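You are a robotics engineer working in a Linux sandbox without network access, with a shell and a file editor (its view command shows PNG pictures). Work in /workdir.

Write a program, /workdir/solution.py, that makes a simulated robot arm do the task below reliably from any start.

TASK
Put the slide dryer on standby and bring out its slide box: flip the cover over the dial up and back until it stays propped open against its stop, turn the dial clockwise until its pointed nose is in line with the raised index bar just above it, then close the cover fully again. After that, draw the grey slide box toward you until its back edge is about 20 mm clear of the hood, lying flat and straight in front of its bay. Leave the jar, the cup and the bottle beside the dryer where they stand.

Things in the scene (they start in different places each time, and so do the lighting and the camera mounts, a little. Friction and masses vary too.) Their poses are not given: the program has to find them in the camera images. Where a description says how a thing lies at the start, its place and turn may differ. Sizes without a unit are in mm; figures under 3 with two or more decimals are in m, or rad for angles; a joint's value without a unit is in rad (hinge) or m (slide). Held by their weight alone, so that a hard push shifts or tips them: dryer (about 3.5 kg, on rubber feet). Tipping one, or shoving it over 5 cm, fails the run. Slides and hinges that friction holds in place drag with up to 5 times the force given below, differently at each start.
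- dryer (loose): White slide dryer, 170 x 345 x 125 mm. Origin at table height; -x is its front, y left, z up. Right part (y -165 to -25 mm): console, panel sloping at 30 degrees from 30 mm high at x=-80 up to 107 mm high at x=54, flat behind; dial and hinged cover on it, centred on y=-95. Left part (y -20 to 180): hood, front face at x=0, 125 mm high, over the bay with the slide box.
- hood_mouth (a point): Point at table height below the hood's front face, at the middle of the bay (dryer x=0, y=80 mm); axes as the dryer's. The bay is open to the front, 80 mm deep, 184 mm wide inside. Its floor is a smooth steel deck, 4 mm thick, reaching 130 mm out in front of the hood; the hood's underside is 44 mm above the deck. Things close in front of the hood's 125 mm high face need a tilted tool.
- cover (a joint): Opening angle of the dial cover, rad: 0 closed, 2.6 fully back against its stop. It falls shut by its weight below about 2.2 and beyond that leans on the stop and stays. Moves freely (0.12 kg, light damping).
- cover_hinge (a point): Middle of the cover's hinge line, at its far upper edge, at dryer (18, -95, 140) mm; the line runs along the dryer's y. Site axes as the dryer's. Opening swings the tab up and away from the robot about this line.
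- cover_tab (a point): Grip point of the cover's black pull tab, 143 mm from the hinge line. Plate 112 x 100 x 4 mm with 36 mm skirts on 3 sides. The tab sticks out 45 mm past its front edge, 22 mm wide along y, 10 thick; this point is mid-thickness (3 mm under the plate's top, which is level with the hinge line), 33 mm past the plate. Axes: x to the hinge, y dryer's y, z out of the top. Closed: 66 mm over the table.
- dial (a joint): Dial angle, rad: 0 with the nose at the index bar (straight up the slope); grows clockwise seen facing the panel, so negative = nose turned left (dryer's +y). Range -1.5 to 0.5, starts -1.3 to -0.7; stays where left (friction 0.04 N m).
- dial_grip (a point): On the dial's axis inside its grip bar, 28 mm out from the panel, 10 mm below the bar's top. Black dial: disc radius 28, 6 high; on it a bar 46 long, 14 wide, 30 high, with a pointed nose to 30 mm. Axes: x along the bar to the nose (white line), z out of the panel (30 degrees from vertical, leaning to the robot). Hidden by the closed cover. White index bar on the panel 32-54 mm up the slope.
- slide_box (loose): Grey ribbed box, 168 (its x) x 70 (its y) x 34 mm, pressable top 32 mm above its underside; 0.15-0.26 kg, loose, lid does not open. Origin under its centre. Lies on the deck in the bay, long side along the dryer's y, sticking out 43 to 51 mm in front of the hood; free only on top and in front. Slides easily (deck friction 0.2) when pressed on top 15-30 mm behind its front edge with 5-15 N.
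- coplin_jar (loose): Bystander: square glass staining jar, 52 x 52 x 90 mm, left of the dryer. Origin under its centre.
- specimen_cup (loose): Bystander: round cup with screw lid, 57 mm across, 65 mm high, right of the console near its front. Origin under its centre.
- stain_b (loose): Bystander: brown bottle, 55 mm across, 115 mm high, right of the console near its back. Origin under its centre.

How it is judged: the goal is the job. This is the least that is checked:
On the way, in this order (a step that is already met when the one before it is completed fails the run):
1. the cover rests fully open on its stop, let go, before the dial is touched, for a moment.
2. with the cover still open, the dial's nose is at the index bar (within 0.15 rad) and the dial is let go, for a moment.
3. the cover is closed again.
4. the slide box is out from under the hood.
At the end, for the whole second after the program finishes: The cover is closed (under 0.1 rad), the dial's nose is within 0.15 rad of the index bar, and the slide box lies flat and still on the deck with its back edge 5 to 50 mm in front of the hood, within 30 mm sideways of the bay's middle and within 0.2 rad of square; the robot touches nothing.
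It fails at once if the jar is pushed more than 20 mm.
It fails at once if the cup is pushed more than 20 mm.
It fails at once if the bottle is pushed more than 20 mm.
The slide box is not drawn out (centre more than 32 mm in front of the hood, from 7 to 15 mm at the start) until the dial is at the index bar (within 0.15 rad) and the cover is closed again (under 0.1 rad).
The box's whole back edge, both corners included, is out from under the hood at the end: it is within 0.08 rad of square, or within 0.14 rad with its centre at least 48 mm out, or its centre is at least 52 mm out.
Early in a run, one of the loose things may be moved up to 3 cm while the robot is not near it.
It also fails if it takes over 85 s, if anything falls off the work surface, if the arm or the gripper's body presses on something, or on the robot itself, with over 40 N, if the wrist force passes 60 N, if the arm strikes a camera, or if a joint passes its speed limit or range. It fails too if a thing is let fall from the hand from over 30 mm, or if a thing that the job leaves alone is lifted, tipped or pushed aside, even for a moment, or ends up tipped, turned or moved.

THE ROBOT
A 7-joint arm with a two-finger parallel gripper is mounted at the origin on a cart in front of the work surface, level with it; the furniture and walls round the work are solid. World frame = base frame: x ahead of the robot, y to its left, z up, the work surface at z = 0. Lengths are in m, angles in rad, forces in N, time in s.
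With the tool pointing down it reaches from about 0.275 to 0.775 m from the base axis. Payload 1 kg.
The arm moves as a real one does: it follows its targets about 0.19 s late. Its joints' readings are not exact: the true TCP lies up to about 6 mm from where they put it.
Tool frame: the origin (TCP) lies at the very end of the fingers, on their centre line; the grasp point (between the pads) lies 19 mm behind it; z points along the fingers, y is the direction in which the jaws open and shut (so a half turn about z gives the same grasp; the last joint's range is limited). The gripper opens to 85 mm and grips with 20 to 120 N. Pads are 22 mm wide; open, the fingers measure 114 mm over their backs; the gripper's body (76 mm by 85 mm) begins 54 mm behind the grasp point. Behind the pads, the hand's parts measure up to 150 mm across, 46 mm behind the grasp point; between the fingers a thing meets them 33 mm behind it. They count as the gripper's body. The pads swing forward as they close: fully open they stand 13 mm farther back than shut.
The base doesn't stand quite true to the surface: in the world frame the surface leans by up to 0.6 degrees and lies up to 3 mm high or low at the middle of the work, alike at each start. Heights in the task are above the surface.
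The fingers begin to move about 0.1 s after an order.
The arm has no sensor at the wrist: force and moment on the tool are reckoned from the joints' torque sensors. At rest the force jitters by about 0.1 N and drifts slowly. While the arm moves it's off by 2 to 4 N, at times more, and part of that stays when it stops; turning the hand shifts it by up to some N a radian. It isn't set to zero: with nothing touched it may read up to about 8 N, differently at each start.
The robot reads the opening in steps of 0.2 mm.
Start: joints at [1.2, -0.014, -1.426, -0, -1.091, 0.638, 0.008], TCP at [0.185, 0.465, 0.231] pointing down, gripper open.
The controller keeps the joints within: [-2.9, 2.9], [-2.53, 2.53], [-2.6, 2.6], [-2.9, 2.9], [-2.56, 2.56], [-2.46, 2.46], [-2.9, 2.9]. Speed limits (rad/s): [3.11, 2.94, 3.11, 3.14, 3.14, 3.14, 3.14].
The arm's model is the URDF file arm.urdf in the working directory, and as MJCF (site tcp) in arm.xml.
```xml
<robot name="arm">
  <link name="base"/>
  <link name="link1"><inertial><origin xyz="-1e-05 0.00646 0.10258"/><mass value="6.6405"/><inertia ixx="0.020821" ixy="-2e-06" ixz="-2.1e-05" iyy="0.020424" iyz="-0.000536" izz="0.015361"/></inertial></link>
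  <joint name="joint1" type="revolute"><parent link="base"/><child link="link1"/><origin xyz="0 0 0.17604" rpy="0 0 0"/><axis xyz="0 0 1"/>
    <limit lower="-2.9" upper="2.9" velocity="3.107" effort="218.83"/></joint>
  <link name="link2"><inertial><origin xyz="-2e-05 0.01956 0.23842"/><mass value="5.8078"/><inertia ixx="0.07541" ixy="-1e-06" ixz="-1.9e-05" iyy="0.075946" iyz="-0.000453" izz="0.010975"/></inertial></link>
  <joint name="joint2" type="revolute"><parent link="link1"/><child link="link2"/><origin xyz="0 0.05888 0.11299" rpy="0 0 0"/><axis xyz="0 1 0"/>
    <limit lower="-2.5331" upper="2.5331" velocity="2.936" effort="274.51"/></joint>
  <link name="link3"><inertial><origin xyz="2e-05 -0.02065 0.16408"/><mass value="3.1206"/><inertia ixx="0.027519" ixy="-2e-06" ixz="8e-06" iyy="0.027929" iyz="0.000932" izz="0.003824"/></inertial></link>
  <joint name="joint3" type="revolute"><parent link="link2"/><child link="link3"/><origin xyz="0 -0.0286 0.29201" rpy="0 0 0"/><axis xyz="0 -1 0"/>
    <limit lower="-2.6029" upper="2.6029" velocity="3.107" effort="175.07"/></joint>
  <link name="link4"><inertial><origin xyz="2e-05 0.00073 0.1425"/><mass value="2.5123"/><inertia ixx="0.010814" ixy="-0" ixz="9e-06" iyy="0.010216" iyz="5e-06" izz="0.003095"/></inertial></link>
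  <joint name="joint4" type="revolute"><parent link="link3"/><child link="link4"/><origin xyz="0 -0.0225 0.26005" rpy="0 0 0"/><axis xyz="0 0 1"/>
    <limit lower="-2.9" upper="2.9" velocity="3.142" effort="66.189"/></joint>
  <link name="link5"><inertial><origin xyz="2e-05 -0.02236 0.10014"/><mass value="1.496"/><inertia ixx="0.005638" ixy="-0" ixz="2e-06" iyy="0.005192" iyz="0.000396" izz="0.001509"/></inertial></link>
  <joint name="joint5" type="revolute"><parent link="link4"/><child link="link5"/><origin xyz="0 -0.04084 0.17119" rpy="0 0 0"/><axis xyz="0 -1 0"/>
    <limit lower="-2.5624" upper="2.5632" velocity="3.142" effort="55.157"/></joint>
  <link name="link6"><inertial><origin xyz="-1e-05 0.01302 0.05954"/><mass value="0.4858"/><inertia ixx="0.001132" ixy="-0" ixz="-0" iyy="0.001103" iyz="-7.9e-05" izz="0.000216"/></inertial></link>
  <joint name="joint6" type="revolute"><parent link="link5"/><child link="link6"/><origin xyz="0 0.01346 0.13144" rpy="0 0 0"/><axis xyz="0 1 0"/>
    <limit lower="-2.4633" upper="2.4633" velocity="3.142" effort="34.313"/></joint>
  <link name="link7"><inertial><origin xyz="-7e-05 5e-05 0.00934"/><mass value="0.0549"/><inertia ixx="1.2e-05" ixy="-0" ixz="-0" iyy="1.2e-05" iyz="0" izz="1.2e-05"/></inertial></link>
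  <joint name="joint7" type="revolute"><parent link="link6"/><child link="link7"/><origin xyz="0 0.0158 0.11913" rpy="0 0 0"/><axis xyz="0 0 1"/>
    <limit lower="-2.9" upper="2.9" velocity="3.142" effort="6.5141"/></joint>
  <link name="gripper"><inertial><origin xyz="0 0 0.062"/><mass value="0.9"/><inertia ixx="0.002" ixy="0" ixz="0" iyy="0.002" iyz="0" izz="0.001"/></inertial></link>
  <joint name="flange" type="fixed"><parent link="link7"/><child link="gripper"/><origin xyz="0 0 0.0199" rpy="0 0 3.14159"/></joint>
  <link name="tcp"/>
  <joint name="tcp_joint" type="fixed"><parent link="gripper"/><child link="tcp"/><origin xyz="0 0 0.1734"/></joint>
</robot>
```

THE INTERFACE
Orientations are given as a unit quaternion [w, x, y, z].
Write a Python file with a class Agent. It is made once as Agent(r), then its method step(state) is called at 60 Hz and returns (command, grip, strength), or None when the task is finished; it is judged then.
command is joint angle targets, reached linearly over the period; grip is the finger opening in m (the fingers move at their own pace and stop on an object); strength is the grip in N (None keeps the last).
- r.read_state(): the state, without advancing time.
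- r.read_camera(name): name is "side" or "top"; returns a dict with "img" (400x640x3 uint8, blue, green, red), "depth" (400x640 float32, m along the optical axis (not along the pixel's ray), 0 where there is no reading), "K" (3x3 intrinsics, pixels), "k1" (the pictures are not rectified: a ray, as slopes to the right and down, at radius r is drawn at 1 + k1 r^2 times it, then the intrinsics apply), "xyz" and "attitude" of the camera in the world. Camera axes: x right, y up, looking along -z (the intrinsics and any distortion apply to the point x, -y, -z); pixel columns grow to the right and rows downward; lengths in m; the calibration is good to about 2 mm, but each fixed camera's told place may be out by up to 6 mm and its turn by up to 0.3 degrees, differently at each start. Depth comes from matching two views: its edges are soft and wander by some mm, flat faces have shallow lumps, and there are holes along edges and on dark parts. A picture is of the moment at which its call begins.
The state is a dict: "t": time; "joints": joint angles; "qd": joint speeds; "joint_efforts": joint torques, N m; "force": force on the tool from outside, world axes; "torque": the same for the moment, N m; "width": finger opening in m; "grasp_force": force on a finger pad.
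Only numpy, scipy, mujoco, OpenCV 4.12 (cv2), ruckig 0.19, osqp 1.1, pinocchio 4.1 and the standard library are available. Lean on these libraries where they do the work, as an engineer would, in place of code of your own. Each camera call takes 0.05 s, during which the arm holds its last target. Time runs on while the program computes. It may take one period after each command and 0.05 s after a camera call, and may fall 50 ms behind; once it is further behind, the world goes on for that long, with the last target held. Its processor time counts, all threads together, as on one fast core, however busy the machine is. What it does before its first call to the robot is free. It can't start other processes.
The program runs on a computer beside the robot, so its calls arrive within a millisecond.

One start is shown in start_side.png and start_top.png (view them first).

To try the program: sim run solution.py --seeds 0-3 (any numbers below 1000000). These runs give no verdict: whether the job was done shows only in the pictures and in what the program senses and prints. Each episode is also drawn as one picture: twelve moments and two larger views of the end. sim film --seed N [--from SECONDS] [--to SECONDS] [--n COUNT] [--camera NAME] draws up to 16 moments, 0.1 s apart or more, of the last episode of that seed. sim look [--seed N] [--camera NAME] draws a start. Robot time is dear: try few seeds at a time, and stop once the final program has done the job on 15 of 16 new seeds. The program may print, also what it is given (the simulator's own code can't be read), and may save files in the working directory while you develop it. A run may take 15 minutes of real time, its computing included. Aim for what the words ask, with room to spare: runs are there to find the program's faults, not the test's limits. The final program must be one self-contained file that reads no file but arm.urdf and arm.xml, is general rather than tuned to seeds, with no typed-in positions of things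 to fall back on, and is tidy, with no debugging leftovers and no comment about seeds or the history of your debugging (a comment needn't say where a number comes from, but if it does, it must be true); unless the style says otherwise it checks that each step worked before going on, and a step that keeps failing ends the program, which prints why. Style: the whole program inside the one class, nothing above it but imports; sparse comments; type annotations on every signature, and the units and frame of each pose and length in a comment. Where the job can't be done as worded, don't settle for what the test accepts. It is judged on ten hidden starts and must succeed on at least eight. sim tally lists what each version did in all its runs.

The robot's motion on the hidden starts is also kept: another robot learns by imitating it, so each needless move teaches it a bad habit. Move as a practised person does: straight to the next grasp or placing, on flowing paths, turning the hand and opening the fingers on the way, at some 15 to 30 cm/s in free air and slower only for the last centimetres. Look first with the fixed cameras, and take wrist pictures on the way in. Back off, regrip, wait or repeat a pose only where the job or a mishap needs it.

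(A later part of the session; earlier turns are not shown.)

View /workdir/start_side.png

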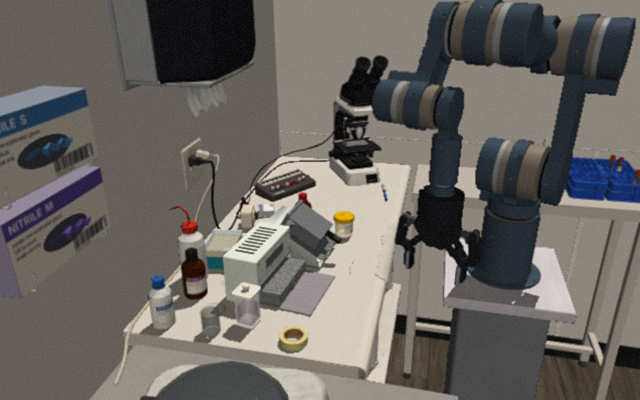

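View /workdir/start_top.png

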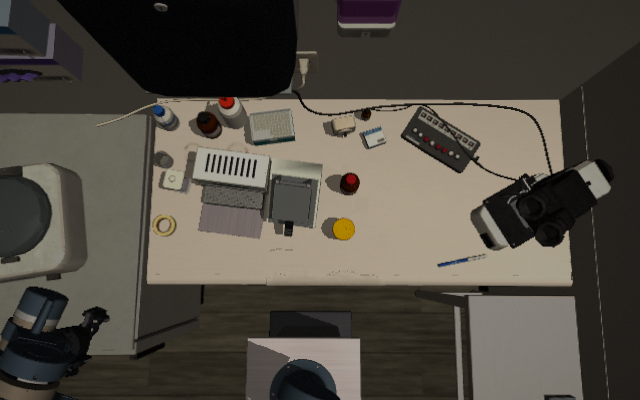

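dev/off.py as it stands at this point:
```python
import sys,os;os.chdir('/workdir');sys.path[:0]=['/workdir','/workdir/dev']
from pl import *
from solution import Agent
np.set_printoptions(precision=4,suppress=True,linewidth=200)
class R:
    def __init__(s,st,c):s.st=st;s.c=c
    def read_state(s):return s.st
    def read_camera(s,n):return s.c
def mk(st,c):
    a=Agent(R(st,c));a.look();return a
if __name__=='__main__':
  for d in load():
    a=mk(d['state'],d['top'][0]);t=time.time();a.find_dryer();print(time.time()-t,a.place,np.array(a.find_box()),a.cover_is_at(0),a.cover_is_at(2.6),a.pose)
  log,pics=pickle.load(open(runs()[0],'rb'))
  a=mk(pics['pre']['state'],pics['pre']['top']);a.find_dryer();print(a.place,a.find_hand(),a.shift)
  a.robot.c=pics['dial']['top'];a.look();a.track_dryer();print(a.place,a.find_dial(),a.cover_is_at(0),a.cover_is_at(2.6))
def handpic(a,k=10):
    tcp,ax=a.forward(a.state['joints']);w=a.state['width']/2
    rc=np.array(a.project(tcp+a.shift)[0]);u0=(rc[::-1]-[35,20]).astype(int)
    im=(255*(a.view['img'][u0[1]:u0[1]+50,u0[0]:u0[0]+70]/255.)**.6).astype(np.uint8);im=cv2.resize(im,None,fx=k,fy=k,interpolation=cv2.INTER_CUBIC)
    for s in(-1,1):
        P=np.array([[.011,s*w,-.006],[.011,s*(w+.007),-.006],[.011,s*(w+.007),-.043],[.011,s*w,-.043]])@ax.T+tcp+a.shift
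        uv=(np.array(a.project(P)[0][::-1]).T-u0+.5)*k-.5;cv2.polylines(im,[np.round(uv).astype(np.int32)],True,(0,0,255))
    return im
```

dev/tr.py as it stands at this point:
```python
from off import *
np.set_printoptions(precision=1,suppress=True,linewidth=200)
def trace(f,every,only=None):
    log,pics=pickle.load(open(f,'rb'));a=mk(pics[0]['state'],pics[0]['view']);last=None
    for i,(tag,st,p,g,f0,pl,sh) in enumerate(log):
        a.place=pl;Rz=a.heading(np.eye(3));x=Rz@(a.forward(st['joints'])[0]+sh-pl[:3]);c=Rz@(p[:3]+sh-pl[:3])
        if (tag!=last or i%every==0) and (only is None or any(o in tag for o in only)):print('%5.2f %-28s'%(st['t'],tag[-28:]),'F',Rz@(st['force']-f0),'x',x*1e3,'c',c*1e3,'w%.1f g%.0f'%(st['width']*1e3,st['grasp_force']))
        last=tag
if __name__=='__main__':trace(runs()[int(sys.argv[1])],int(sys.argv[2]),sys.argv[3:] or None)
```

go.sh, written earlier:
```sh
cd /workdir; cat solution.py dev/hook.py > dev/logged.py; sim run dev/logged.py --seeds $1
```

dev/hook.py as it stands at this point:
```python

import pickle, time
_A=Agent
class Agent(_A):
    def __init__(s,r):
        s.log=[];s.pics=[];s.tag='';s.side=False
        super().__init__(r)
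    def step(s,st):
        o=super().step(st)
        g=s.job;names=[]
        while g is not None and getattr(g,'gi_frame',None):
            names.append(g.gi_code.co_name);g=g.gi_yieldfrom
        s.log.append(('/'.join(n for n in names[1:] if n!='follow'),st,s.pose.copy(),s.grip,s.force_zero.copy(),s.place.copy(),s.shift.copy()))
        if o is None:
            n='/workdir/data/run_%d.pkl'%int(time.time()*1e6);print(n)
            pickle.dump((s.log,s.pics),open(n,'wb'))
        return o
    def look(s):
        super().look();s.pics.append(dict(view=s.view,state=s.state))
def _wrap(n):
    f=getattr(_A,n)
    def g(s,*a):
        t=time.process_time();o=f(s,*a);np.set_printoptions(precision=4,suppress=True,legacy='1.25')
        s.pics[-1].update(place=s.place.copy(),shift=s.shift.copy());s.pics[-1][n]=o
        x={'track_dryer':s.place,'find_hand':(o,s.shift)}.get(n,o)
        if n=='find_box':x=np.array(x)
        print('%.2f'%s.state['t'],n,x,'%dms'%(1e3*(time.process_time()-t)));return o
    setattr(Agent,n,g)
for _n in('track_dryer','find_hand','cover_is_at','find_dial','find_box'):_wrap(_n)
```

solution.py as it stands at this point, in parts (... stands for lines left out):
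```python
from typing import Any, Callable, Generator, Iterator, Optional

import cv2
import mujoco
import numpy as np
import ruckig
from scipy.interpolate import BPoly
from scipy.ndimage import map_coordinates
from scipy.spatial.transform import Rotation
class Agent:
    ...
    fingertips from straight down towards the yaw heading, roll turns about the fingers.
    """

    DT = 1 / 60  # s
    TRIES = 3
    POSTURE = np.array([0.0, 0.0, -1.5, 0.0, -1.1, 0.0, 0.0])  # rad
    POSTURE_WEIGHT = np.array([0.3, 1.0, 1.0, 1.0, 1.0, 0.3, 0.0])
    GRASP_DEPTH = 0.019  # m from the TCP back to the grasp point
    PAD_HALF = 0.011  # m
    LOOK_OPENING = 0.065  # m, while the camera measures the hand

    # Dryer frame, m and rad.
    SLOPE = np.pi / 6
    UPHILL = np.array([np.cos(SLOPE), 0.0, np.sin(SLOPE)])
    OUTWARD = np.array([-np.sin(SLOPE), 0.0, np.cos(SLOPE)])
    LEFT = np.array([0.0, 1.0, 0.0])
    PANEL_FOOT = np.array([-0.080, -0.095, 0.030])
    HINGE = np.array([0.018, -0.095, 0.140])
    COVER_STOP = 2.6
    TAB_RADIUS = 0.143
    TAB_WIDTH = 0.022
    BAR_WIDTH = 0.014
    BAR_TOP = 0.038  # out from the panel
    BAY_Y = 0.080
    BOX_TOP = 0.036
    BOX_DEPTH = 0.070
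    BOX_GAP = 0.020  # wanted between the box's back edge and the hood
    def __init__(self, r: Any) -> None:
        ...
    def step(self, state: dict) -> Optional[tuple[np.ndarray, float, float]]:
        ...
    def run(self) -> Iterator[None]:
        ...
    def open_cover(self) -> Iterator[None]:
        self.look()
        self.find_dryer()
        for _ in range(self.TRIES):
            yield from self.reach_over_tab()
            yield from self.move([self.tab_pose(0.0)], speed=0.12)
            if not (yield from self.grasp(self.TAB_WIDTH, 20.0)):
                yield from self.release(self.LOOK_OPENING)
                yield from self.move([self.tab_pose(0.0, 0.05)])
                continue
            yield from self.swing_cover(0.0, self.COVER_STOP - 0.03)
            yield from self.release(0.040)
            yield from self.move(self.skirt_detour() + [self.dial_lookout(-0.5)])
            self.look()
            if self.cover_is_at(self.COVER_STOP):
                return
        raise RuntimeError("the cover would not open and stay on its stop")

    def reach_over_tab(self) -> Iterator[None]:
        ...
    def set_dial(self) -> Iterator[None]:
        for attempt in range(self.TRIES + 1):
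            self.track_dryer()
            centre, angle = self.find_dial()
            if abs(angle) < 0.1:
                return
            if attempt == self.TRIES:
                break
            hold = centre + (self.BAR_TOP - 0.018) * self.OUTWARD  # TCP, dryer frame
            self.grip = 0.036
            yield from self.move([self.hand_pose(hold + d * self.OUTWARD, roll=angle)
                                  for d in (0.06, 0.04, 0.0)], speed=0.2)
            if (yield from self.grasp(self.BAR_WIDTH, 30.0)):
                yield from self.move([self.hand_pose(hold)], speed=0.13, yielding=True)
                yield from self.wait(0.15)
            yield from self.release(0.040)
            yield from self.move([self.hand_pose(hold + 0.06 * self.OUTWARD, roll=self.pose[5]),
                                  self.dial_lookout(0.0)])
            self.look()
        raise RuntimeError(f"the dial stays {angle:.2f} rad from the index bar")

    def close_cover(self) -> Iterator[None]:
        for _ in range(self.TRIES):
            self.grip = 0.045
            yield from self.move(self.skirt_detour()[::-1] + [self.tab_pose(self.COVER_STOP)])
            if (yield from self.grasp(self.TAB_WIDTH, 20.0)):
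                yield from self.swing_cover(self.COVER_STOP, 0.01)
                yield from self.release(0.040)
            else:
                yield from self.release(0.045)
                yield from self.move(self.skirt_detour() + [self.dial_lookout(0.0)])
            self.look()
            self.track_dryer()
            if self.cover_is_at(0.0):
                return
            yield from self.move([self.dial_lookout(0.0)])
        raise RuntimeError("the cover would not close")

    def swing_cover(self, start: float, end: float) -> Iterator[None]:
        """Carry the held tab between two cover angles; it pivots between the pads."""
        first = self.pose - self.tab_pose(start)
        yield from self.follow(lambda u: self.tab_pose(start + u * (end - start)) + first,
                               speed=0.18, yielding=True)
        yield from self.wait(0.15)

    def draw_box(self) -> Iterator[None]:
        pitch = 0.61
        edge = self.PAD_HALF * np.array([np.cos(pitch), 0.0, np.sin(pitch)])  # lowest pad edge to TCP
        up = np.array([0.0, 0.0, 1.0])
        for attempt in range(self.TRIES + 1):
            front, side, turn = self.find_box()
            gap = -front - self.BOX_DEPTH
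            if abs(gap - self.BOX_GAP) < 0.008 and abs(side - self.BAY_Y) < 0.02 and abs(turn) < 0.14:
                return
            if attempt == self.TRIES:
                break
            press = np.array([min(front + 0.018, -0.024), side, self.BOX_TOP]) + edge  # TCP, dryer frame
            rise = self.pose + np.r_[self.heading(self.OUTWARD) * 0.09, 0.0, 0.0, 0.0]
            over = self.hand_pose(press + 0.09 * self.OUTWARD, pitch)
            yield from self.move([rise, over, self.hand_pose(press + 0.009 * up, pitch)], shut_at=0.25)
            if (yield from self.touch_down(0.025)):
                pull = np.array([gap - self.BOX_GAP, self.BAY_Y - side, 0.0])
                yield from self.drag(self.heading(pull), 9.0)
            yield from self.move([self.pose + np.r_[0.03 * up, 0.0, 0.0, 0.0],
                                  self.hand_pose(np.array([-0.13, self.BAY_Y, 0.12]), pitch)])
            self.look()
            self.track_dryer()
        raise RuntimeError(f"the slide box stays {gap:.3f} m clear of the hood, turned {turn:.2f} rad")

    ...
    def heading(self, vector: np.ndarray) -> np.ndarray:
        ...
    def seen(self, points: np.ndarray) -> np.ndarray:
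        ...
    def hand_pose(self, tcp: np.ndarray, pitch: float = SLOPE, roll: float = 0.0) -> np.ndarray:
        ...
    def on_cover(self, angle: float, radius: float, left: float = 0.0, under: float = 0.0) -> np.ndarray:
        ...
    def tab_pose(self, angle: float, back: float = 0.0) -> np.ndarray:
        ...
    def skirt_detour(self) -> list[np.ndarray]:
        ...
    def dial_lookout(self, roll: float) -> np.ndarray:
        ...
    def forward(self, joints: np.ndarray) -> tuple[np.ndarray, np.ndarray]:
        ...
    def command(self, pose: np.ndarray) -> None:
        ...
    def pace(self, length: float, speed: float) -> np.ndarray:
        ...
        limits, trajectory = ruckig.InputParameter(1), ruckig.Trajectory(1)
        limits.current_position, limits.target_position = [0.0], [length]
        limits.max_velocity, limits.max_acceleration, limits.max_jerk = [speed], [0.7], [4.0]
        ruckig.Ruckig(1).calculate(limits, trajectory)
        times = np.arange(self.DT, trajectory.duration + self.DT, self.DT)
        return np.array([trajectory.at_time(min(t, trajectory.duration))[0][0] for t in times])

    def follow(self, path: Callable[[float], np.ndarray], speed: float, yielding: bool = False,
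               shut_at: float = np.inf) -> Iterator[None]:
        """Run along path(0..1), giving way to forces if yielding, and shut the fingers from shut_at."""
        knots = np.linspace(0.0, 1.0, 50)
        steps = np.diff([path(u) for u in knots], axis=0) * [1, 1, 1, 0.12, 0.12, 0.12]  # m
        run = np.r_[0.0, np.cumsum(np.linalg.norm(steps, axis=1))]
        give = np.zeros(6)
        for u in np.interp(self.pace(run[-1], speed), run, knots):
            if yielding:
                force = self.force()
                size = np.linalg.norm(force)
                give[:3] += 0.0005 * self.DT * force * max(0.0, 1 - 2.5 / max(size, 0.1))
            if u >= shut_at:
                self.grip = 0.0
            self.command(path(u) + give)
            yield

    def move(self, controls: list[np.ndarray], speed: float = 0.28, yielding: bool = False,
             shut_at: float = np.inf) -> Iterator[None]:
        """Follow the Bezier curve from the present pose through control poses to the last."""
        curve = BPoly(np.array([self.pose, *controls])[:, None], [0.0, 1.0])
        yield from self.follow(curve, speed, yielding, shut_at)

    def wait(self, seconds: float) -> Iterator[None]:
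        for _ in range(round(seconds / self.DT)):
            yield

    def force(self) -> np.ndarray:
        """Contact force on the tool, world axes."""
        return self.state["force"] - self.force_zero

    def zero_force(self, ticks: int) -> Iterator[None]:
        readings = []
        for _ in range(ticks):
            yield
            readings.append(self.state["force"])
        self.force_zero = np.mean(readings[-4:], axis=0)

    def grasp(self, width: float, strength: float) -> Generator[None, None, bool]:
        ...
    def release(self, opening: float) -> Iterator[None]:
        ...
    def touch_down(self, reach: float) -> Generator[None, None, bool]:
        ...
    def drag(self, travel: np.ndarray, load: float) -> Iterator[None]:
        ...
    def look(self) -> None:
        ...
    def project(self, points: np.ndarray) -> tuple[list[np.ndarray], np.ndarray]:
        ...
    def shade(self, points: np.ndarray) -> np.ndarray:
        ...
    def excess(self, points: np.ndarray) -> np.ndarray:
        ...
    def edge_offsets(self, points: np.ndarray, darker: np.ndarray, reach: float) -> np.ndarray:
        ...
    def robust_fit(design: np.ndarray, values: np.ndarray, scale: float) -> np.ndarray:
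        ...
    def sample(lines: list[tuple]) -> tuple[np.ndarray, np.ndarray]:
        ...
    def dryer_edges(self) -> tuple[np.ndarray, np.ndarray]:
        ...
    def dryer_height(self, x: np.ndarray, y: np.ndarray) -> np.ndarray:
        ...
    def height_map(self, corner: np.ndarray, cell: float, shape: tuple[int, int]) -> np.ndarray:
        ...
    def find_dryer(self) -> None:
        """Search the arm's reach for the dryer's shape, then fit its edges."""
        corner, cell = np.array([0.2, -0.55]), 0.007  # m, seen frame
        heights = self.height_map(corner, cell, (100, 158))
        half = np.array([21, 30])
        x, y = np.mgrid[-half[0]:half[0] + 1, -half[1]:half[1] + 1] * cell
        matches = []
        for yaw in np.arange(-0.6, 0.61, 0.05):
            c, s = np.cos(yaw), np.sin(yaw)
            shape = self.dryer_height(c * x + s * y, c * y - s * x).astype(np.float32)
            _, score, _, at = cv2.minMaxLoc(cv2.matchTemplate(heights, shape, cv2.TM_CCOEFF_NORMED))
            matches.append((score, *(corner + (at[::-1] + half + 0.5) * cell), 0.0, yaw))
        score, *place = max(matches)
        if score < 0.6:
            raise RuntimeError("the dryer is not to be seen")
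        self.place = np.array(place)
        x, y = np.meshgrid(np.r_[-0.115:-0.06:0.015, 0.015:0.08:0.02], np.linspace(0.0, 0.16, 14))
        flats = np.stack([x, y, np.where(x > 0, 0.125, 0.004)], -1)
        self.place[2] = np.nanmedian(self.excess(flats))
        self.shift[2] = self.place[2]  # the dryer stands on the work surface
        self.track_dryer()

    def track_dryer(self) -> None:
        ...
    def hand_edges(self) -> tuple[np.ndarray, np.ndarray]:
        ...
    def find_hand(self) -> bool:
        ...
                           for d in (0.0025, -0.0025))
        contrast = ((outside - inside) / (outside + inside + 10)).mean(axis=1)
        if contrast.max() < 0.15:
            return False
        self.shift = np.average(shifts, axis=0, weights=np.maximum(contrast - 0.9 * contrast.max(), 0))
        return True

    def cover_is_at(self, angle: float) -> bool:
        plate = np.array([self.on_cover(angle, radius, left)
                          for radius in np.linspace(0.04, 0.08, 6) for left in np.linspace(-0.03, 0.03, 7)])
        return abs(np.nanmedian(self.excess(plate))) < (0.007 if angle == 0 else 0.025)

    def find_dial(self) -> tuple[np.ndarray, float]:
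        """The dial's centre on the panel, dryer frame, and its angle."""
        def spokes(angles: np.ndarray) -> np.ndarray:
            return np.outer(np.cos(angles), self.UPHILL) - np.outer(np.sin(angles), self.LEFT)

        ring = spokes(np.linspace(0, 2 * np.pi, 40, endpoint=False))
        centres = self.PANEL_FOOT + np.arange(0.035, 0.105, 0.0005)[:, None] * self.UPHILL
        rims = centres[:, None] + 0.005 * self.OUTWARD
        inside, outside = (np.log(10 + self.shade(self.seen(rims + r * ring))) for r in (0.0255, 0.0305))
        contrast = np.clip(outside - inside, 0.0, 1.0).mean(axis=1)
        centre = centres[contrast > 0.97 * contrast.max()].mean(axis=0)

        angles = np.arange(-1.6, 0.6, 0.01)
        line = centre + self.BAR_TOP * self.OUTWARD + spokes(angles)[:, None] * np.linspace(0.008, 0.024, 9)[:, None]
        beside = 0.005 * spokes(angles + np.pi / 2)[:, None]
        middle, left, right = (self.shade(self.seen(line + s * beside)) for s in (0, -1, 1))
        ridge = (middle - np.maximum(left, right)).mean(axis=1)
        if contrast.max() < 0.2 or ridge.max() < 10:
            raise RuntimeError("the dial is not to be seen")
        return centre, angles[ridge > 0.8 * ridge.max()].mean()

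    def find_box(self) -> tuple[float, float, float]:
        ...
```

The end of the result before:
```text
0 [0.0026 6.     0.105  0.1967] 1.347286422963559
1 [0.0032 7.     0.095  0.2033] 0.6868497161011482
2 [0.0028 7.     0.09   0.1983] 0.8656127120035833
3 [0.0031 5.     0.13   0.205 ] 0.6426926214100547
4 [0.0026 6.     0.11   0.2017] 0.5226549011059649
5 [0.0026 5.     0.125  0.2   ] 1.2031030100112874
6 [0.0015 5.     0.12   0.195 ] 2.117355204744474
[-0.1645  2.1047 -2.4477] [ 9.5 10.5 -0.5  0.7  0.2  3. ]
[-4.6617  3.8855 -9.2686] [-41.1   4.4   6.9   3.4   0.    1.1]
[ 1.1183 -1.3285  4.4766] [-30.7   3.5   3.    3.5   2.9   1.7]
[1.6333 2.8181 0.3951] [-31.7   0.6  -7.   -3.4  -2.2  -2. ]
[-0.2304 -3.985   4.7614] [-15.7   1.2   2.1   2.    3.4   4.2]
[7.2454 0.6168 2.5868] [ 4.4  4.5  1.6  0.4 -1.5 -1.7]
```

```bash
cd /workdir; cat > dev/sm.py <<'E'
from off import *
np.set_printoptions(precision=1,suppress=True,linewidth=220)
def summ(f):
    log,pics=pickle.load(open(f,'rb'));a=mk(pics[0]['state'],pics[0]['view']);seg={};X={}
    for tag,st,p,g,f0,pl,sh in log:
        a.place=pl;Rz=a.heading(np.eye(3));x=Rz@(a.forward(st['joints'])[0]+sh-pl[:3])
        k='/'.join(tag.split('/')[:2]);seg.setdefault(k,[]).append(np.r_[Rz@(st['force']-f0),x*1e3,st['grasp_force']])
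    seg={k:np.array(v) for k,v in seg.items()};o=f[-10:-4]+' T%.1f'%log[-1][1]['t']
    for k,n in(('open_cover/swing_cover','open'),('set_dial/move','dial'),('close_cover/swing_cover','close')):
        if k in seg:o+=' %s %.0fN g%.0f'%(n,np.linalg.norm(seg[k][:,:3],axis=1).max(),np.median(seg[k][:,6]))
    if 'draw_box/drag' in seg:
        d=seg['draw_box/drag'];o+=' drag %.0f-%.0f ztouch %.1f'%(d[10:,2].min(),d[:,2].max(),d[0,5]-42.3)
        o+=' shut '+str(seg['close_cover/release'][-1,3:6]-seg['open_cover/swing_cover'][0,3:6])
    p=[p for p in pics if 'find_hand' in p]
    if p:
        p=p[-1];a=mk(p['state'],p['view']);tcp,ax=a.forward(p['state']['joints']);a.place=np.r_[tcp+p['shift'],0]
        y,z=np.mgrid[-.008:.0081:.002,-.27:-.2:.002];o+=' wrist %.1f'%(1e3*np.nanmedian(a.excess(np.stack([np.sqrt(.024**2-y*y),y,z],-1)@ax.T)))+' sh'+str(p['shift']*1e3)
        pl=[q['place'] for q in pics if 'place' in q];o+=' crept'+str((pl[-1]-p['place'])[[0,1,3]]*1e3)
    print(o)
if __name__=='__main__':
    for f in runs()[-int(sys.argv[1]):]:summ(f)
E
cat solution.py dev/hook.py > dev/light.py; cat >> dev/light.py <<'E'
def _sw(s,a,b):
    s.grip=0.021
    yield from _A.swing_cover(s,a,b)
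_sw.__code__=_sw.__code__.replace(co_name='swing_cover');Agent.swing_cover=_sw
E
sim run dev/light.py --seeds 4-4 | grep -v track_; sh dev/go.sh 7-9 | grep -v track_; python dev/sm.py 5;  python dev/tr.py -4 15 swing
```

```text
seed 4: ran (24.05 s)
  peaks (forces smoothed over 0.04 s; joint_speed as a share of its limit): {'wrist_N': 16.88, 'joint_speed': 0.46}
  printed:
    2.83 find_hand (True, array([-0.0049,  0.0037, -0.0093])) 16ms
    8.42 cover_is_at True 0ms
    8.42 find_dial (array([-0.0202, -0.095 ,  0.0645]), -0.9899999999999995) 3ms
    12.67 find_dial (array([-0.0198, -0.095 ,  0.0648]), -0.029999999999998694) 3ms
    17.30 cover_is_at True 0ms
    17.30 find_box [-0.0429  0.0773 -0.0209] 3ms
    22.70 find_box [-0.0888  0.0788  0.0118] 3ms
    /workdir/data/run_1799216227979000.pkl
seed 4 drawn, picture: /workdir/pics/film_13_4.png
1 run
seed 7: ran (16.78 s)
  peaks (forces smoothed over 0.04 s; joint_speed as a share of its limit): {'wrist_N': 13.02, 'joint_speed': 0.3}
  printed:
    2.77 find_hand (True, array([0.0016, 0.003 , 0.0004])) 12ms
    8.32 cover_is_at False 0ms
    9.50 find_hand (True, array([0.0016, 0.0029, 0.0004])) 15ms
    12.55 find_hand (True, array([0.0018, 0.0027, 0.0006])) 22ms
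    Stopped: the cover would not open and stay on its stop
    /workdir/data/run_1799216249187411.pkl
seed 8: ran (24.05 s)
  peaks (forces smoothed over 0.04 s; joint_speed as a share of its limit): {'wrist_N': 15.11, 'joint_speed': 0.42}
  printed:
    3.20 find_hand (True, array([-0.0004, -0.0038,  0.0048])) 15ms
    8.73 cover_is_at True 0ms
    8.73 find_dial (array([-0.0185, -0.095 ,  0.0655]), -0.7299999999999993) 4ms
    12.67 find_dial (array([-0.0183, -0.095 ,  0.0656]), -0.02499999999999869) 0ms
    17.30 cover_is_at True 3ms
    17.30 find_box [-0.0421  0.0773 -0.0086] 3ms
    22.70 find_box [-0.0904  0.0833  0.001 ] 0ms
    /workdir/data/run_1799216259746019.pkl
seed 9: ran (17.18 s)
  peaks (forces smoothed over 0.04 s; joint_speed as a share of its limit): {'wrist_N': 13.44, 'joint_speed': 0.38}
  printed:
    3.20 find_hand (True, array([0.0069, 0.0007, 0.0026])) 18ms
    8.72 cover_is_at False 0ms
    9.90 find_hand (True, array([0.007 , 0.0008, 0.003 ])) 19ms
    12.95 find_hand (True, array([0.0071, 0.0007, 0.0029])) 15ms
    Stopped: the cover would not open and stay on its stop
    /workdir/data/run_1799216252034622.pkl
seed 7 drawn, picture: /workdir/pics/film_16_7.png
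seed 8 drawn, picture: /workdir/pics/film_16_8.png
seed 9 drawn, picture: /workdir/pics/film_16_9.png
3 run
658990 T22.7 open 14N g28 dial 14N g0 close 17N g30 drag 7-18 ztouch -4.3 shut [-8.1  0.2  7. ] wrist 2.9 sh[-4.9  3.7 -9.3] crept[ 0.5 -1.   6.7]
979000 T22.7 open 14N g28 dial 14N g0 close 17N g30 drag 7-18 ztouch -4.3 shut [-8.1  0.2  7. ] wrist 2.9 sh[-4.9  3.7 -9.3] crept[ 0.5 -1.   6.7]
187411 T15.5 open 15N g28 wrist -0.1 sh[1.8 2.7 0.6] crept[0. 0. 0.]
034622 T15.9 open 14N g28 wrist -1.6 sh[7.1 0.7 2.9] crept[0. 0. 0.]
746019 T22.7 open 12N g29 dial 17N g0 close 15N g32 drag 6-16 ztouch -4.0 shut [-7.5 -0.2  6.9] wrist 4.2 sh[-0.4 -3.8  4.8] crept[ 0.4  3.1 -3. ]
 4.20 over/swing_cover/swing_cover F [-3.2  2.3  3.9] x [-93.2 -94.9  50.6] c [-93.1 -95.   50.5] w21.6 g25
 4.35 over/swing_cover/swing_cover F [-4.9  0.   4.1] x [-93.1 -94.8  50.6] c [-94.9 -95.   53.3] w21.6 g25
 4.60 over/swing_cover/swing_cover F [ 6.  -3.2 -1. ] x [-97.4 -94.6  57.9] c [-107.7  -95.    83.7] w21.6 g24
 4.85 over/swing_cover/swing_cover F [-0.2 -6.1 -3.1] x [-109.1  -94.4   91.7] c [-113.3  -95.6  127.9] w21.6 g24
 5.10 over/swing_cover/swing_cover F [ 0.1  1.5 -4.4] x [-110.7  -94.4  135.6] c [-104.9  -95.8  171.6] w21.6 g25
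 5.35 over/swing_cover/swing_cover F [ 8.2  4.5 -8.7] x [-97.3 -94.4 182.1] c [-82.7 -95.4 210.3] w21.6 g27
 5.60 over/swing_cover/swing_cover F [ 2.5  2.7 -8.5] x [-75.3 -94.6 217.3] c [-49.1 -95.1 239.7] w21.6 g28
 5.85 over/swing_cover/swing_cover F [-2.8  1.3 -2.7] x [-41.6 -94.7 244.1] c [ -8.3 -94.9 257.8] w21.6 g30
 6.10 over/swing_cover/swing_cover F [-3.4  1.2 -1.2] x [  0.3 -94.8 259.9] c [ 36.1 -94.9 262.3] w21.6 g30
 6.35 over/swing_cover/swing_cover F [-3.1 -0.9  2.3] x [ 45.4 -95.  262.3] c [ 77.5 -94.8 253.7] w21.6 g29
 6.60 over/swing_cover/swing_cover F [-0.7  1.7  5.2] x [ 80.9 -95.2 254. ] c [ 90.  -94.8 248.5] w21.6 g29
 6.65 swing_cover/swing_cover/wait F [-0.1  0.7  5.7] x [ 84.5 -95.3 252.6] c [ 90.  -94.8 248.5] w21.6 g29
14.55 over/swing_cover/swing_cover F [-2.5  0.8  3.9] x [ 93.3 -95.2 250.6] c [ 93.2 -95.  248.4] w21.6 g24
14.70 over/swing_cover/swing_cover F [-3.6 -0.6  6.6] x [ 93.4 -95.1 250.6] c [ 90.2 -95.  250.1] w21.6 g25
14.95 over/swing_cover/swing_cover F [ 6.4 -6.2  3.4] x [ 87.7 -94.9 253.3] c [ 59.3 -95.2 261.6] w21.6 g24
15.20 over/swing_cover/swing_cover F [4.1 1.9 2.8] x [ 51.5 -95.  263.9] c [ 15.  -95.5 264.9] w21.6 g25
15.45 over/swing_cover/swing_cover F [2.4 4.9 5.8] x [  8.  -94.7 264.5] c [-28.2 -95.2 254.1] w21.6 g26
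15.70 over/swing_cover/swing_cover F [-1.8  5.3 11.5] x [-33.7 -94.5 251.9] c [-65.9 -94.8 230.7] w21.6 g28
15.95 over/swing_cover/swing_cover F [-7.7  4.7 13.5] x [-70.5 -94.4 226.1] c [-94.7 -94.2 197.3] w21.6 g31
16.20 over/swing_cover/swing_cover F [-11.    2.9   8.6] x [-98.6 -94.2 189.1] c [-111.6  -93.8  156.7] w21.6 g33
16.45 over/swing_cover/swing_cover F [-8.5  1.4  5.3] x [-113.6  -94.1  146.2] c [-114.7  -93.7  112.6] w21.6 g33
16.70 over/swing_cover/swing_cover F [-10.7  -1.9   2.5] x [-115.   -94.2  103.6] c [-104.   -93.8   71.4] w21.6 g33
16.95 over/swing_cover/swing_cover F [-7.5  2.4  0.1] x [-105.8  -94.5   67.2] c [-97.6 -93.8  57.4] w21.6 g32
17.02 swing_cover/swing_cover/wait F [-6.5  4.   0.1] x [-103.9  -94.5   62.4] c [-97.7 -93.7  57.3] w21.6 g31
```

```bash
cd /workdir/dev; python - <<'E'
from off import *
out=[]
for f in runs()[-4:]:
    log,pics=pickle.load(open(f,'rb'));p=pics[2];a=mk(p['state'],p['view']);a.place=p['place'];c=p['view']
    plate = np.array([a.on_cover(2.6, radius, left) for radius in np.linspace(0.04, 0.08, 6) for left in np.linspace(-0.03, 0.03, 7)])
    print(np.nanmedian(a.excess(plate).reshape(6,7),1))
    out.append(crop(c,a.seen(np.array([0,-.07,.12])),w=120,k=4))
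cv2.imwrite('data/o.png',np.hstack(out))
E
```

View /workdir/data/o.png

```text
[-0.0015 -0.0013  0.0025  0.0175  0.0441  0.043 ]
[0.0086 0.0098 0.0351 0.0526 0.0482 0.0388]
[ 0.0047  0.0009 -0.0038  0.0243  0.0463  0.0427]
[0.0026 0.0002 0.0007 0.0183 0.0401 0.04  ]
```

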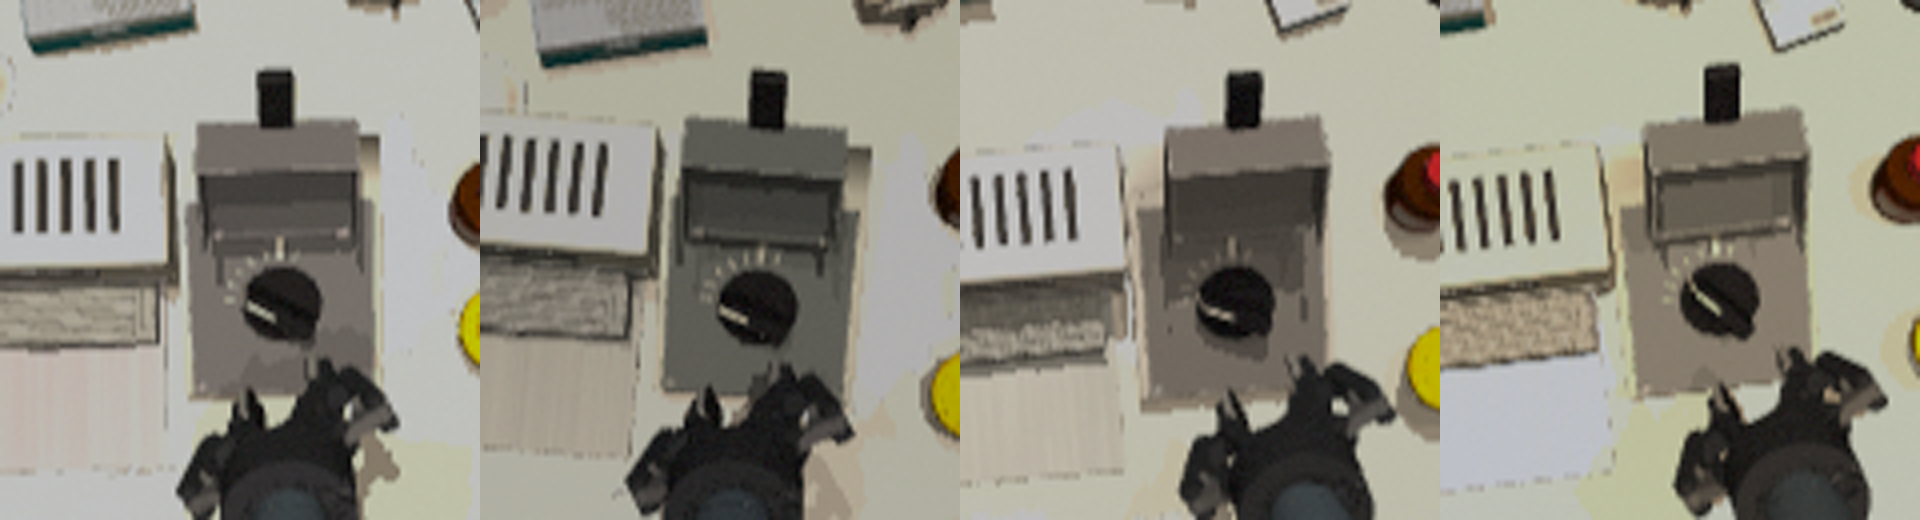

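```bash
cd /workdir; python - <<'E'
s=open('solution.py').read()
a=s.index('    def cover_is_at');b=s.index('    def find_dial')
s=s[:a]+'''    def cover_is_open(self) -> bool:
        skirt = np.array([self.on_cover(self.COVER_STOP, 0.112, left, under)
                          for under in np.linspace(0.012, 0.026, 5) for left in np.linspace(-0.03, 0.03, 9)])
        return abs(np.nanmedian(self.excess(skirt))) < 0.025

    def cover_is_closed(self) -> bool:
        plate = np.array([self.on_cover(0.0, radius, left)
                          for radius in np.linspace(0.05, 0.095, 6) for left in np.linspace(-0.03, 0.03, 9)])
        return abs(np.nanmedian(self.excess(plate))) < 0.009

'''+s[b:]
s=s.replace('self.cover_is_at(self.COVER_STOP)','self.cover_is_open()').replace('self.cover_is_at(0.0)','self.cover_is_closed()')
s=s.replace("0.0005 * self.DT * force * max(0.0, 1 - 2.5","0.0009 * self.DT * force * max(0.0, 1 - 2.5")
open('solution.py','w').write(s)
E
sed -i "s/'cover_is_at'/'cover_is_open','cover_is_closed'/" dev/hook.py
sh dev/go.sh 0-3 | grep -v -e track_ -e pkl -e drawn; sh dev/go.sh 9-9 | grep -v -e track_ -e pkl -e drawn; python dev/sm.py 5
```

```text
seed 0: ran (24.52 s)
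  peaks (forces smoothed over 0.04 s; joint_speed as a share of its limit): {'wrist_N': 16.9, 'joint_speed': 0.46}
  printed:
    3.07 find_hand (True, array([0.0039, 0.0014, 0.0102])) 19ms
    8.58 cover_is_open True 3ms
    8.58 find_dial (array([-0.0196, -0.095 ,  0.0649]), -1.265) 3ms
    13.18 find_dial (array([-0.0192, -0.095 ,  0.0651]), -0.07499999999999873) 0ms
    17.82 cover_is_closed True 0ms
    17.82 find_box [-0.0431  0.0804  0.0085] 3ms
    23.17 find_box [-0.0886  0.0826  0.0297] 3ms
seed 1: ran (24.03 s, 0.07 s of it while the program computed)
  peaks (forces smoothed over 0.04 s; joint_speed as a share of its limit): {'wrist_N': 17.48, 'joint_speed': 0.38}
  printed:
    3.08 find_hand (True, array([-0.0031,  0.0066, -0.0012])) 19ms
    8.65 cover_is_open True 4ms
    8.65 find_dial (array([-0.0192, -0.095 ,  0.0651]), -0.8149999999999994) 0ms
    12.68 find_dial (array([-0.0189, -0.095 ,  0.0653]), -0.0349999999999987) 0ms
    17.32 cover_is_closed True 0ms
    17.32 find_box [-0.0496  0.0783 -0.0129] 5ms
    22.62 find_box [-0.0883  0.0804  0.0075] 4ms
seed 2: ran (29.68 s)
  peaks (forces smoothed over 0.04 s; joint_speed as a share of its limit): {'wrist_N': 17.27, 'joint_speed': 0.33}
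  printed:
    2.95 find_hand (True, array([0.0048, 0.0035, 0.0039])) 19ms
    8.48 cover_is_open True 0ms
    8.48 find_dial (array([-0.02  , -0.095 ,  0.0646]), -1.0749999999999995) 4ms
    12.83 find_dial (array([-0.0196, -0.095 ,  0.0649]), -0.029999999999998694) 3ms
    17.47 cover_is_closed False 0ms
    22.87 cover_is_closed True 0ms
    22.87 find_box [-0.0449  0.079  -0.0226] 3ms
    28.33 find_box [-0.0886  0.0812 -0.0116] 0ms
seed 3: ran (29.88 s)
  peaks (forces smoothed over 0.04 s; joint_speed as a share of its limit): {'wrist_N': 17.52, 'joint_speed': 0.35}
  printed:
    2.98 find_hand (True, array([ 0.0007, -0.0045,  0.0004])) 23ms
    8.53 cover_is_open True 0ms
    8.53 find_dial (array([-0.0207, -0.095 ,  0.0643]), -1.2499999999999998) 3ms
    13.12 find_dial (array([-0.02  , -0.095 ,  0.0646]), -0.029999999999998694) 3ms
    17.75 cover_is_closed False 3ms
    23.13 cover_is_closed True 0ms
    23.13 find_box [-0.0495  0.0766 -0.0231] 0ms
    28.53 find_box [-0.0888  0.0847 -0.0024] 3ms
4 run
seed 9: ran (29.82 s)
  peaks (forces smoothed over 0.04 s; joint_speed as a share of its limit): {'wrist_N': 15.91, 'joint_speed': 0.38}
  printed:
    3.20 find_hand (True, array([0.0069, 0.0007, 0.0026])) 23ms
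    8.72 cover_is_open True 0ms
    8.72 find_dial (array([-0.0192, -0.095 ,  0.0651]), -1.1099999999999997) 3ms
    13.12 find_dial (array([-0.0192, -0.095 ,  0.0651]), -0.004999999999998672) 3ms
    17.75 cover_is_closed False 0ms
    23.13 cover_is_closed True 0ms
    23.13 find_box [-0.051   0.0829  0.0137] 3ms
    28.47 find_box [-0.0918  0.08    0.0365] 4ms
1 run
574582 T22.6 open 14N g28 dial 20N g0 close 17N g31 drag 6-18 ztouch -4.5 shut [-10.   -0.3  10.8] wrist 0.7 sh[-3.1  6.6 -1.2] crept[ 0.3  1.5 -0.4]
272922 T23.2 open 12N g27 dial 14N g0 close 13N g29 drag 7-18 ztouch -4.0 shut [-9.3 -0.1 10.8] wrist 3.1 sh[ 3.9  1.4 10.2] crept[ 0.5 -0.1  0.1]
224564 T28.5 open 15N g28 dial 15N g0 close 18N g31 drag 6-17 ztouch -4.4 shut [186.2   0.2 197.9] wrist 8.0 sh[ 0.7 -4.5  0.4] crept[1.7 0.4 5.3]
982321 T28.3 open 15N g28 dial 11N g0 close 17N g29 drag 8-18 ztouch -4.3 shut [187.5   0.2 199.2] wrist -3.4 sh[4.8 3.5 3.9] crept[ 0.8 -1.5  6. ]
952180 T28.5 open 14N g28 dial 15N g0 close 16N g31 drag 7-14 ztouch -3.8 shut [185.9   0.9 197.3] wrist 2.1 sh[6.9 0.7 2.6] crept[1.3 0.1 2.9]
```

```bash
cd /workdir; python - <<'E'
s=open('solution.py').read()
def R(a,b):
    global s
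    assert a in s,a
    s=s.replace(a,b)
R("self.shift[2] = self.place[2]  # the dryer stands on the work surface","self.shift[2] = self.place[2] - self.SURFACE")
R("    GRASP_DEPTH =","    SURFACE = -0.0035  # m, world height of the work surface as the arm measured it by touch\n    GRASP_DEPTH =")
R('''        first = self.pose - self.tab_pose(start)
        yield from self.follow(lambda u: self.tab_pose(start + u * (end - start)) + first,
                               speed=0.18, yielding=True)
        yield from self.wait(0.15)
''','''        give = np.zeros(2)  # m, away from the hinge and to the left
        travel = self.pace(self.TAB_RADIUS * abs(end - start), 0.17)
        for angle in start + (end - start) * travel / travel[-1]:
            radial = self.on_cover(angle, 1.0) - self.HINGE
            axes = self.heading(np.array([radial, self.LEFT]))
            give += axes @ self.give_way()
            self.command(self.tab_pose(angle) + np.r_[give @ axes, 0.0, 0.0, 0.0])
            yield
        yield from self.wait(0.15)
''')
R('''                force = self.force()
                size = np.linalg.norm(force)
                give[:3] += 0.0009 * self.DT * force * max(0.0, 1 - 2.5 / max(size, 0.1))
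''','''                give[:3] += self.give_way()
''')
R('''    def zero_force(''','''    def give_way(self) -> np.ndarray:
        """World-frame step for one tick that eases contact forces beyond the sensing error."""
        force = self.force()
        return 0.0009 * self.DT * force * (1 - 2.5 / max(np.linalg.norm(force), 2.5))

    def zero_force(''')
R('''    def follow(self, path: Callable[[float], np.ndarray], speed: float, yielding: bool = False,
               shut_at: float = np.inf) -> Iterator[None]:
        """Run along path(0..1), giving way to forces if yielding, and shut the fingers from shut_at."""
''','''    def move(self, controls: list[np.ndarray], speed: float = 0.28, yielding: bool = False,
             shut_at: float = np.inf) -> Iterator[None]:
        """Follow the Bezier curve from the present pose through control poses to the last.

        The hand gives way to forces if yielding, and shuts from the share shut_at of the curve.
        """
        path = BPoly(np.array([self.pose, *controls])[:, None], [0.0, 1.0])
''')
R("np.diff([path(u) for u in knots], axis=0)","np.diff(path(knots), axis=0)")
a=s.index("    def move(",s.index("    def move(")+10);b=s.index("    def wait(")
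s=s[:a]+s[b:]
R("Any, Callable, Generator","Any, Generator")
R("self.swing_cover(self.COVER_STOP, 0.01)","self.swing_cover(self.COVER_STOP, 0.0)")
R("press + 0.009 * up","press + 0.008 * up")
R("self.move([self.hand_pose(hold)], speed=0.13","self.move([self.hand_pose(hold, roll=0.025)], speed=0.13")
open('solution.py','w').write(s)
E
sed -i 's/^_A=Agent/_A=Agent/' dev/hook.py; python - <<'E'
s=open('/workdir/dev/sm.py').read()
a=s.index("        y,z=np.mgrid");b=s.index("        pl=[q")
s=s[:a]+"        o+=' sh'+str(p['shift']*1e3)\n"+s[b:]
s=s.replace("    print(o)","""    for p in pics:
        if 'cover_is_closed' in p:
            a=mk(p['state'],p['view']);a.place=p['place'];o+=' plate %.1f'%(1e3*np.nanmedian(a.excess(np.array([a.on_cover(0.0,r,l) for r in np.linspace(0.05, 0.095, 6) for l in np.linspace(-0.03, 0.03, 9)]))))
    print(o)""")
open('/workdir/dev/sm.py','w').write(s)
E
sh dev/go.sh 2-3 | grep -v -e track_ -e pkl -e drawn; python dev/sm.py 2; python dev/tr.py -1 10 swing release drag touch
```

```text
seed 2: ran (24.12 s)
  peaks (forces smoothed over 0.04 s; joint_speed as a share of its limit): {'wrist_N': 19.0, 'joint_speed': 0.39}
  printed:
    2.95 find_hand (True, array([0.0044, 0.0035, 0.0074])) 16ms
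    8.60 cover_is_open True 0ms
    8.60 find_dial (array([-0.02  , -0.095 ,  0.0646]), -1.0749999999999995) 3ms
    12.97 find_dial (array([-0.0196, -0.095 ,  0.0649]), 1.3322676295501878e-15) 3ms
    17.75 cover_is_closed True 0ms
    17.75 find_box [-0.045   0.0797 -0.0215] 3ms
    22.77 find_box [-0.0886  0.0826 -0.0021] 0ms
seed 3: stopped at 19.47 s: the force at the wrist passed 60 N (19.47 s)
  peaks (forces smoothed over 0.04 s; joint_speed as a share of its limit): {'wrist_N': 60.26, 'joint_speed': 0.48}
  printed:
    2.98 find_hand (True, array([ 0.0004, -0.0042,  0.0039])) 24ms
    8.65 cover_is_open True 0ms
    8.65 find_dial (array([-0.0205, -0.095 ,  0.0644]), -1.2549999999999997) 0ms
    13.27 find_dial (array([-0.0205, -0.095 ,  0.0644]), -0.014999999999998681) 4ms
    18.05 cover_is_closed True 0ms
    18.05 find_box [-0.0491  0.077  -0.0156] 4ms
2 run
952180 T28.5 open 14N g28 dial 15N g0 close 16N g31 drag 7-14 ztouch -3.8 shut [185.9   0.9 197.3] sh[6.9 0.7 2.6] crept[1.3 0.1 2.9] plate 13.2 plate 1.5
930340 T22.8 open 14N g28 dial 10N g0 close 11N g27 drag 9-20 ztouch -0.9 shut [-5.2  0.3 -0.7] sh[4.4 3.5 7.4] crept[ 0.5 -0.7  2.6] plate 1.7
 4.27 open_cover/swing_cover       F [-2.3 -4.6  3.3] x [-93.2 -95.1  50.6] c [-93.1 -95.   50.4] w21.6 g24
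 4.43 open_cover/swing_cover       F [-3.7 -0.7  3.8] x [-93.2 -95.3  50.5] c [-95.2 -95.2  53.9] w21.6 g24
 4.60 open_cover/swing_cover       F [ 8.3 -1.   0.3] x [-94.6 -95.2  52.7] c [-103.5  -95.3   71.9] w21.6 g23
 4.77 open_cover/swing_cover       F [ 3.5  2.2 -4.6] x [-102.4  -95.2   68. ] c [-110.6  -95.2   98.5] w21.6 g23
 4.93 open_cover/swing_cover       F [-0.3  4.7 -5.1] x [-109.7  -95.1   91.7] c [-112.6  -94.9  126.2] w21.6 g24
 5.10 open_cover/swing_cover       F [-1.3  6.1 -6. ] x [-112.4  -95.   118.6] c [-109.4  -94.3  153.7] w21.6 g24
 5.27 open_cover/swing_cover       F [-2.   4.9 -5.5] x [-109.8  -94.8  146. ] c [-100.8  -93.6  180.1] w21.6 g26
 5.43 open_cover/swing_cover       F [ 0.3  0.6 -5.7] x [-100.6  -94.5  176. ] c [-87.  -93.3 204.2] w21.6 g27
 5.60 open_cover/swing_cover       F [  6.3  -5.6 -10.9] x [-88.3 -94.2 200.6] c [-68.1 -93.8 224.2] w21.6 g27
 5.77 open_cover/swing_cover       F [-2.  -2.7 -4.3] x [-72.6 -94.3 220.2] c [-46.  -94.2 240.3] w21.6 g29
 5.93 open_cover/swing_cover       F [-5.7 -0.9 -1.1] x [-51.7 -94.4 237.4] c [-21.6 -94.3 252.6] w21.6 g30
 6.10 open_cover/swing_cover       F [-4.4  0.  -1.5] x [-27.4 -94.5 250.7] c [  4.8 -94.3 259.7] w21.6 g30
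 6.27 open_cover/swing_cover       F [-3.1 -2.2 -1. ] x [ -1.2 -94.6 259. ] c [ 32.  -94.4 261.4] w21.6 g30
 6.43 open_cover/swing_cover       F [-3.6 -2.   0.3] x [ 26.2 -94.8 262.2] c [ 59.1 -94.5 257.8] w21.6 g30
 6.60 open_cover/swing_cover       F [-3.5 -2.6  0.9] x [ 53.7 -95.  260.1] c [ 80.9 -94.6 250.6] w21.6 g29
 6.77 open_cover/swing_cover       F [ 0.  -2.2  1.8] x [ 75.9 -95.1 254.3] c [ 87.8 -94.7 247.5] w21.6 g29
 6.85 open_cover/swing_cover/wait  F [ 0.4 -2.9  4.2] x [ 82.4 -95.2 251.7] c [ 88.  -94.8 247.5] w21.6 g29
 6.93 open_cover/swing_cover/wait  F [ 0.2 -3.   4.8] x [ 85.9 -95.2 250.2] c [ 88.  -94.8 247.5] w21.6 g30
 7.00 open_cover/release           F [-0.  -2.9  4.3] x [ 87.1 -95.2 249.7] c [ 88.  -94.8 247.5] w21.6 g29
 7.10 open_cover/release           F [-0.7 -3.2  3.5] x [ 87.7 -95.2 249.4] c [ 88.  -94.8 247.5] w21.6 g29
11.78 set_dial/release             F [ 4.9  0.  -1.1] x [-30.  -96.5  82.9] c [-31.  -95.7  84.5] w13.3 g33
11.82 set_dial/release             F [ 5.8  0.2 -4. ] x [-30.  -96.6  83. ] c [-31.  -95.7  84.5] w13.3 g33
14.85 close_cover/swing_cover      F [-3.9 -8.6  5.3] x [ 92.9 -95.1 250. ] c [ 93.2 -95.1 248.4] w21.6 g24
14.87 close_cover/swing_cover      F [-3.6 -5.1  7.2] x [ 93.  -95.3 250. ] c [ 93.2 -95.2 248.4] w21.6 g24
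15.03 close_cover/swing_cover      F [-4.2 -1.1  6.1] x [ 93.  -95.4 250. ] c [ 88.7 -95.3 251.1] w21.6 g24
15.20 close_cover/swing_cover      F [ 2.5  0.3 -2. ] x [ 90.8 -95.4 251.1] c [ 68.8 -95.3 258.9] w21.6 g23
15.37 close_cover/swing_cover      F [ 3.8  3.6 -0.3] x [ 73.1 -95.4 258.4] c [ 41.5 -95.2 264.4] w21.6 g24
15.53 close_cover/swing_cover      F [2.  8.4 0.3] x [ 47.7 -95.3 264.6] c [ 13.4 -94.6 264.5] w21.6 g24
15.70 close_cover/swing_cover      F [ 2.9 -0.8  1.5] x [ 20.5 -94.8 266.2] c [-14.  -94.2 259. ] w21.6 g25
15.87 close_cover/swing_cover      F [ 1.3 -0.5  4.7] x [ -6.4 -94.6 262.5] c [-39.9 -94.3 248.2] w21.6 g26
16.03 close_cover/swing_cover      F [-1.6 -1.5  9.8] x [-32.2 -94.4 253.5] c [-63.5 -94.4 233. ] w21.6 g27
16.20 close_cover/swing_cover      F [-2.7 -1.  10.3] x [-56.5 -94.3 239.2] c [-84.1 -94.5 213.6] w21.6 g28
16.37 close_cover/swing_cover      F [-4.7 -0.7  8.1] x [-78.1 -94.2 219.7] c [-100.4  -94.6  190.3] w21.6 g29
16.53 close_cover/swing_cover      F [-5.1 -0.8  6.5] x [-95.6 -94.2 196.4] c [-111.8  -94.7  164.1] w21.6 g29
16.70 close_cover/swing_cover      F [-5.5 -1.2  4.9] x [-108.2  -94.2  170. ] c [-117.8  -94.8  135.9] w21.6 g29
16.87 close_cover/swing_cover      F [-1.9 -1.8  2.5] x [-115.2  -94.3  142.8] c [-117.8  -94.9  107.1] w21.6 g28
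17.03 close_cover/swing_cover      F [-5.7 -1.2  0.7] x [-116.8  -94.4  115.6] c [-112.   -95.    78.7] w21.6 g28
17.20 close_cover/swing_cover      F [-6.3 -2.2  0.4] x [-112.7  -94.6   86.6] c [-102.8  -95.2   55.4] w21.6 g28
17.37 close_cover/swing_cover      F [-3.1 -5.3  1.1] x [-104.8  -94.7   63.2] c [-98.7 -95.5  47.5] w21.6 g27
17.47 close_cover/swing_cover/wait F [-0.2 -8.1  0.8] x [-101.2  -94.7   55.2] c [-98.6 -95.9  47.3] w21.6 g27
17.53 close_cover/swing_cover/wait F [ 0.6 -6.2  1.3] x [-99.8 -94.8  52.5] c [-98.6 -95.9  47.3] w21.6 g27
17.62 close_cover/release          F [-0.3 -3.1  1.5] x [-98.9 -94.9  50.9] c [-98.6 -95.9  47.3] w21.6 g27
17.70 close_cover/release          F [-0.9 -3.3  1.2] x [-98.5 -94.9  50.1] c [-98.6 -95.9  47.3] w21.6 g27
19.30 draw_box/touch_down          F [-0.2  0.  -0.3] x [-24.3  75.1  54. ] c [-18.   79.7  50.1] w0.0 g0
19.42 draw_box/touch_down          F [-0.1 -0.7 -0.7] x [-20.7  77.1  51.2] c [-18.   79.7  48.8] w0.0 g0
19.58 draw_box/touch_down          F [-0.8  0.1  0.1] x [-18.1  78.8  50.3] c [-18.   79.7  47. ] w0.0 g0
19.75 draw_box/touch_down          F [-0.3 -0.3  0. ] x [-17.7  79.5  48.2] c [-18.   79.7  45.2] w0.0 g0
19.92 draw_box/touch_down          F [ 0.1  0.  -0.1] x [-17.3  79.9  46.6] c [-18.   79.7  43.3] w0.0 g0
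20.08 draw_box/touch_down          F [ 0.  -0.  -0.4] x [-16.8  80.2  45.4] c [-18.   79.7  41.5] w0.0 g0
20.25 draw_box/touch_down          F [ 0.1  0.1 -0.2] x [-16.7  80.4  43.5] c [-18.   79.7  39.7] w0.0 g0
20.37 draw_box/drag                F [-3.  -1.4  9.2] x [-17.2  80.1  41.4] c [-18.   79.7  39.9] w-0.0 g5
20.42 draw_box/drag                F [-3.4 -1.1 10.3] x [-16.8  80.1  41.4] c [-18.   79.7  39.9] w-0.0 g5
20.58 draw_box/drag                F [-2.9 -1.3  9.7] x [-16.7  80.2  41.4] c [-19.   79.8  39.9] w-0.0 g5
20.75 draw_box/drag                F [ 2.1 -6.1 19.7] x [-16.9  80.4  41.2] c [-26.5  79.8  40.1] w0.0 g10
20.92 draw_box/drag                F [ 5.1 -1.1 15.3] x [-21.4  82.8  41.3] c [-34.9  79.8  40.5] w-0.0 g8
21.08 draw_box/drag                F [ 5.1  0.9 13.4] x [-29.7  83.3  41.4] c [-43.2  79.9  40.8] w-0.0 g7
21.25 draw_box/drag                F [ 4.1  0.4 13.3] x [-38.3  83.3  41.5] c [-51.5  79.9  41. ] w-0.0 g7
21.42 draw_box/drag                F [ 4.9  0.6 12.4] x [-46.8  83.3  41.5] c [-59.8  80.   41.2] w-0.0 g6
21.58 draw_box/drag                F [ 4.2 -0.1 12.6] x [-55.   83.2  41.6] c [-63.   80.   41.4] w-0.0 g6
21.75 draw_box/drag                F [ 4.  -0.1 12.2] x [-59.2  83.2  41.6] c [-63.   80.   41.6] w-0.0 g6
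```

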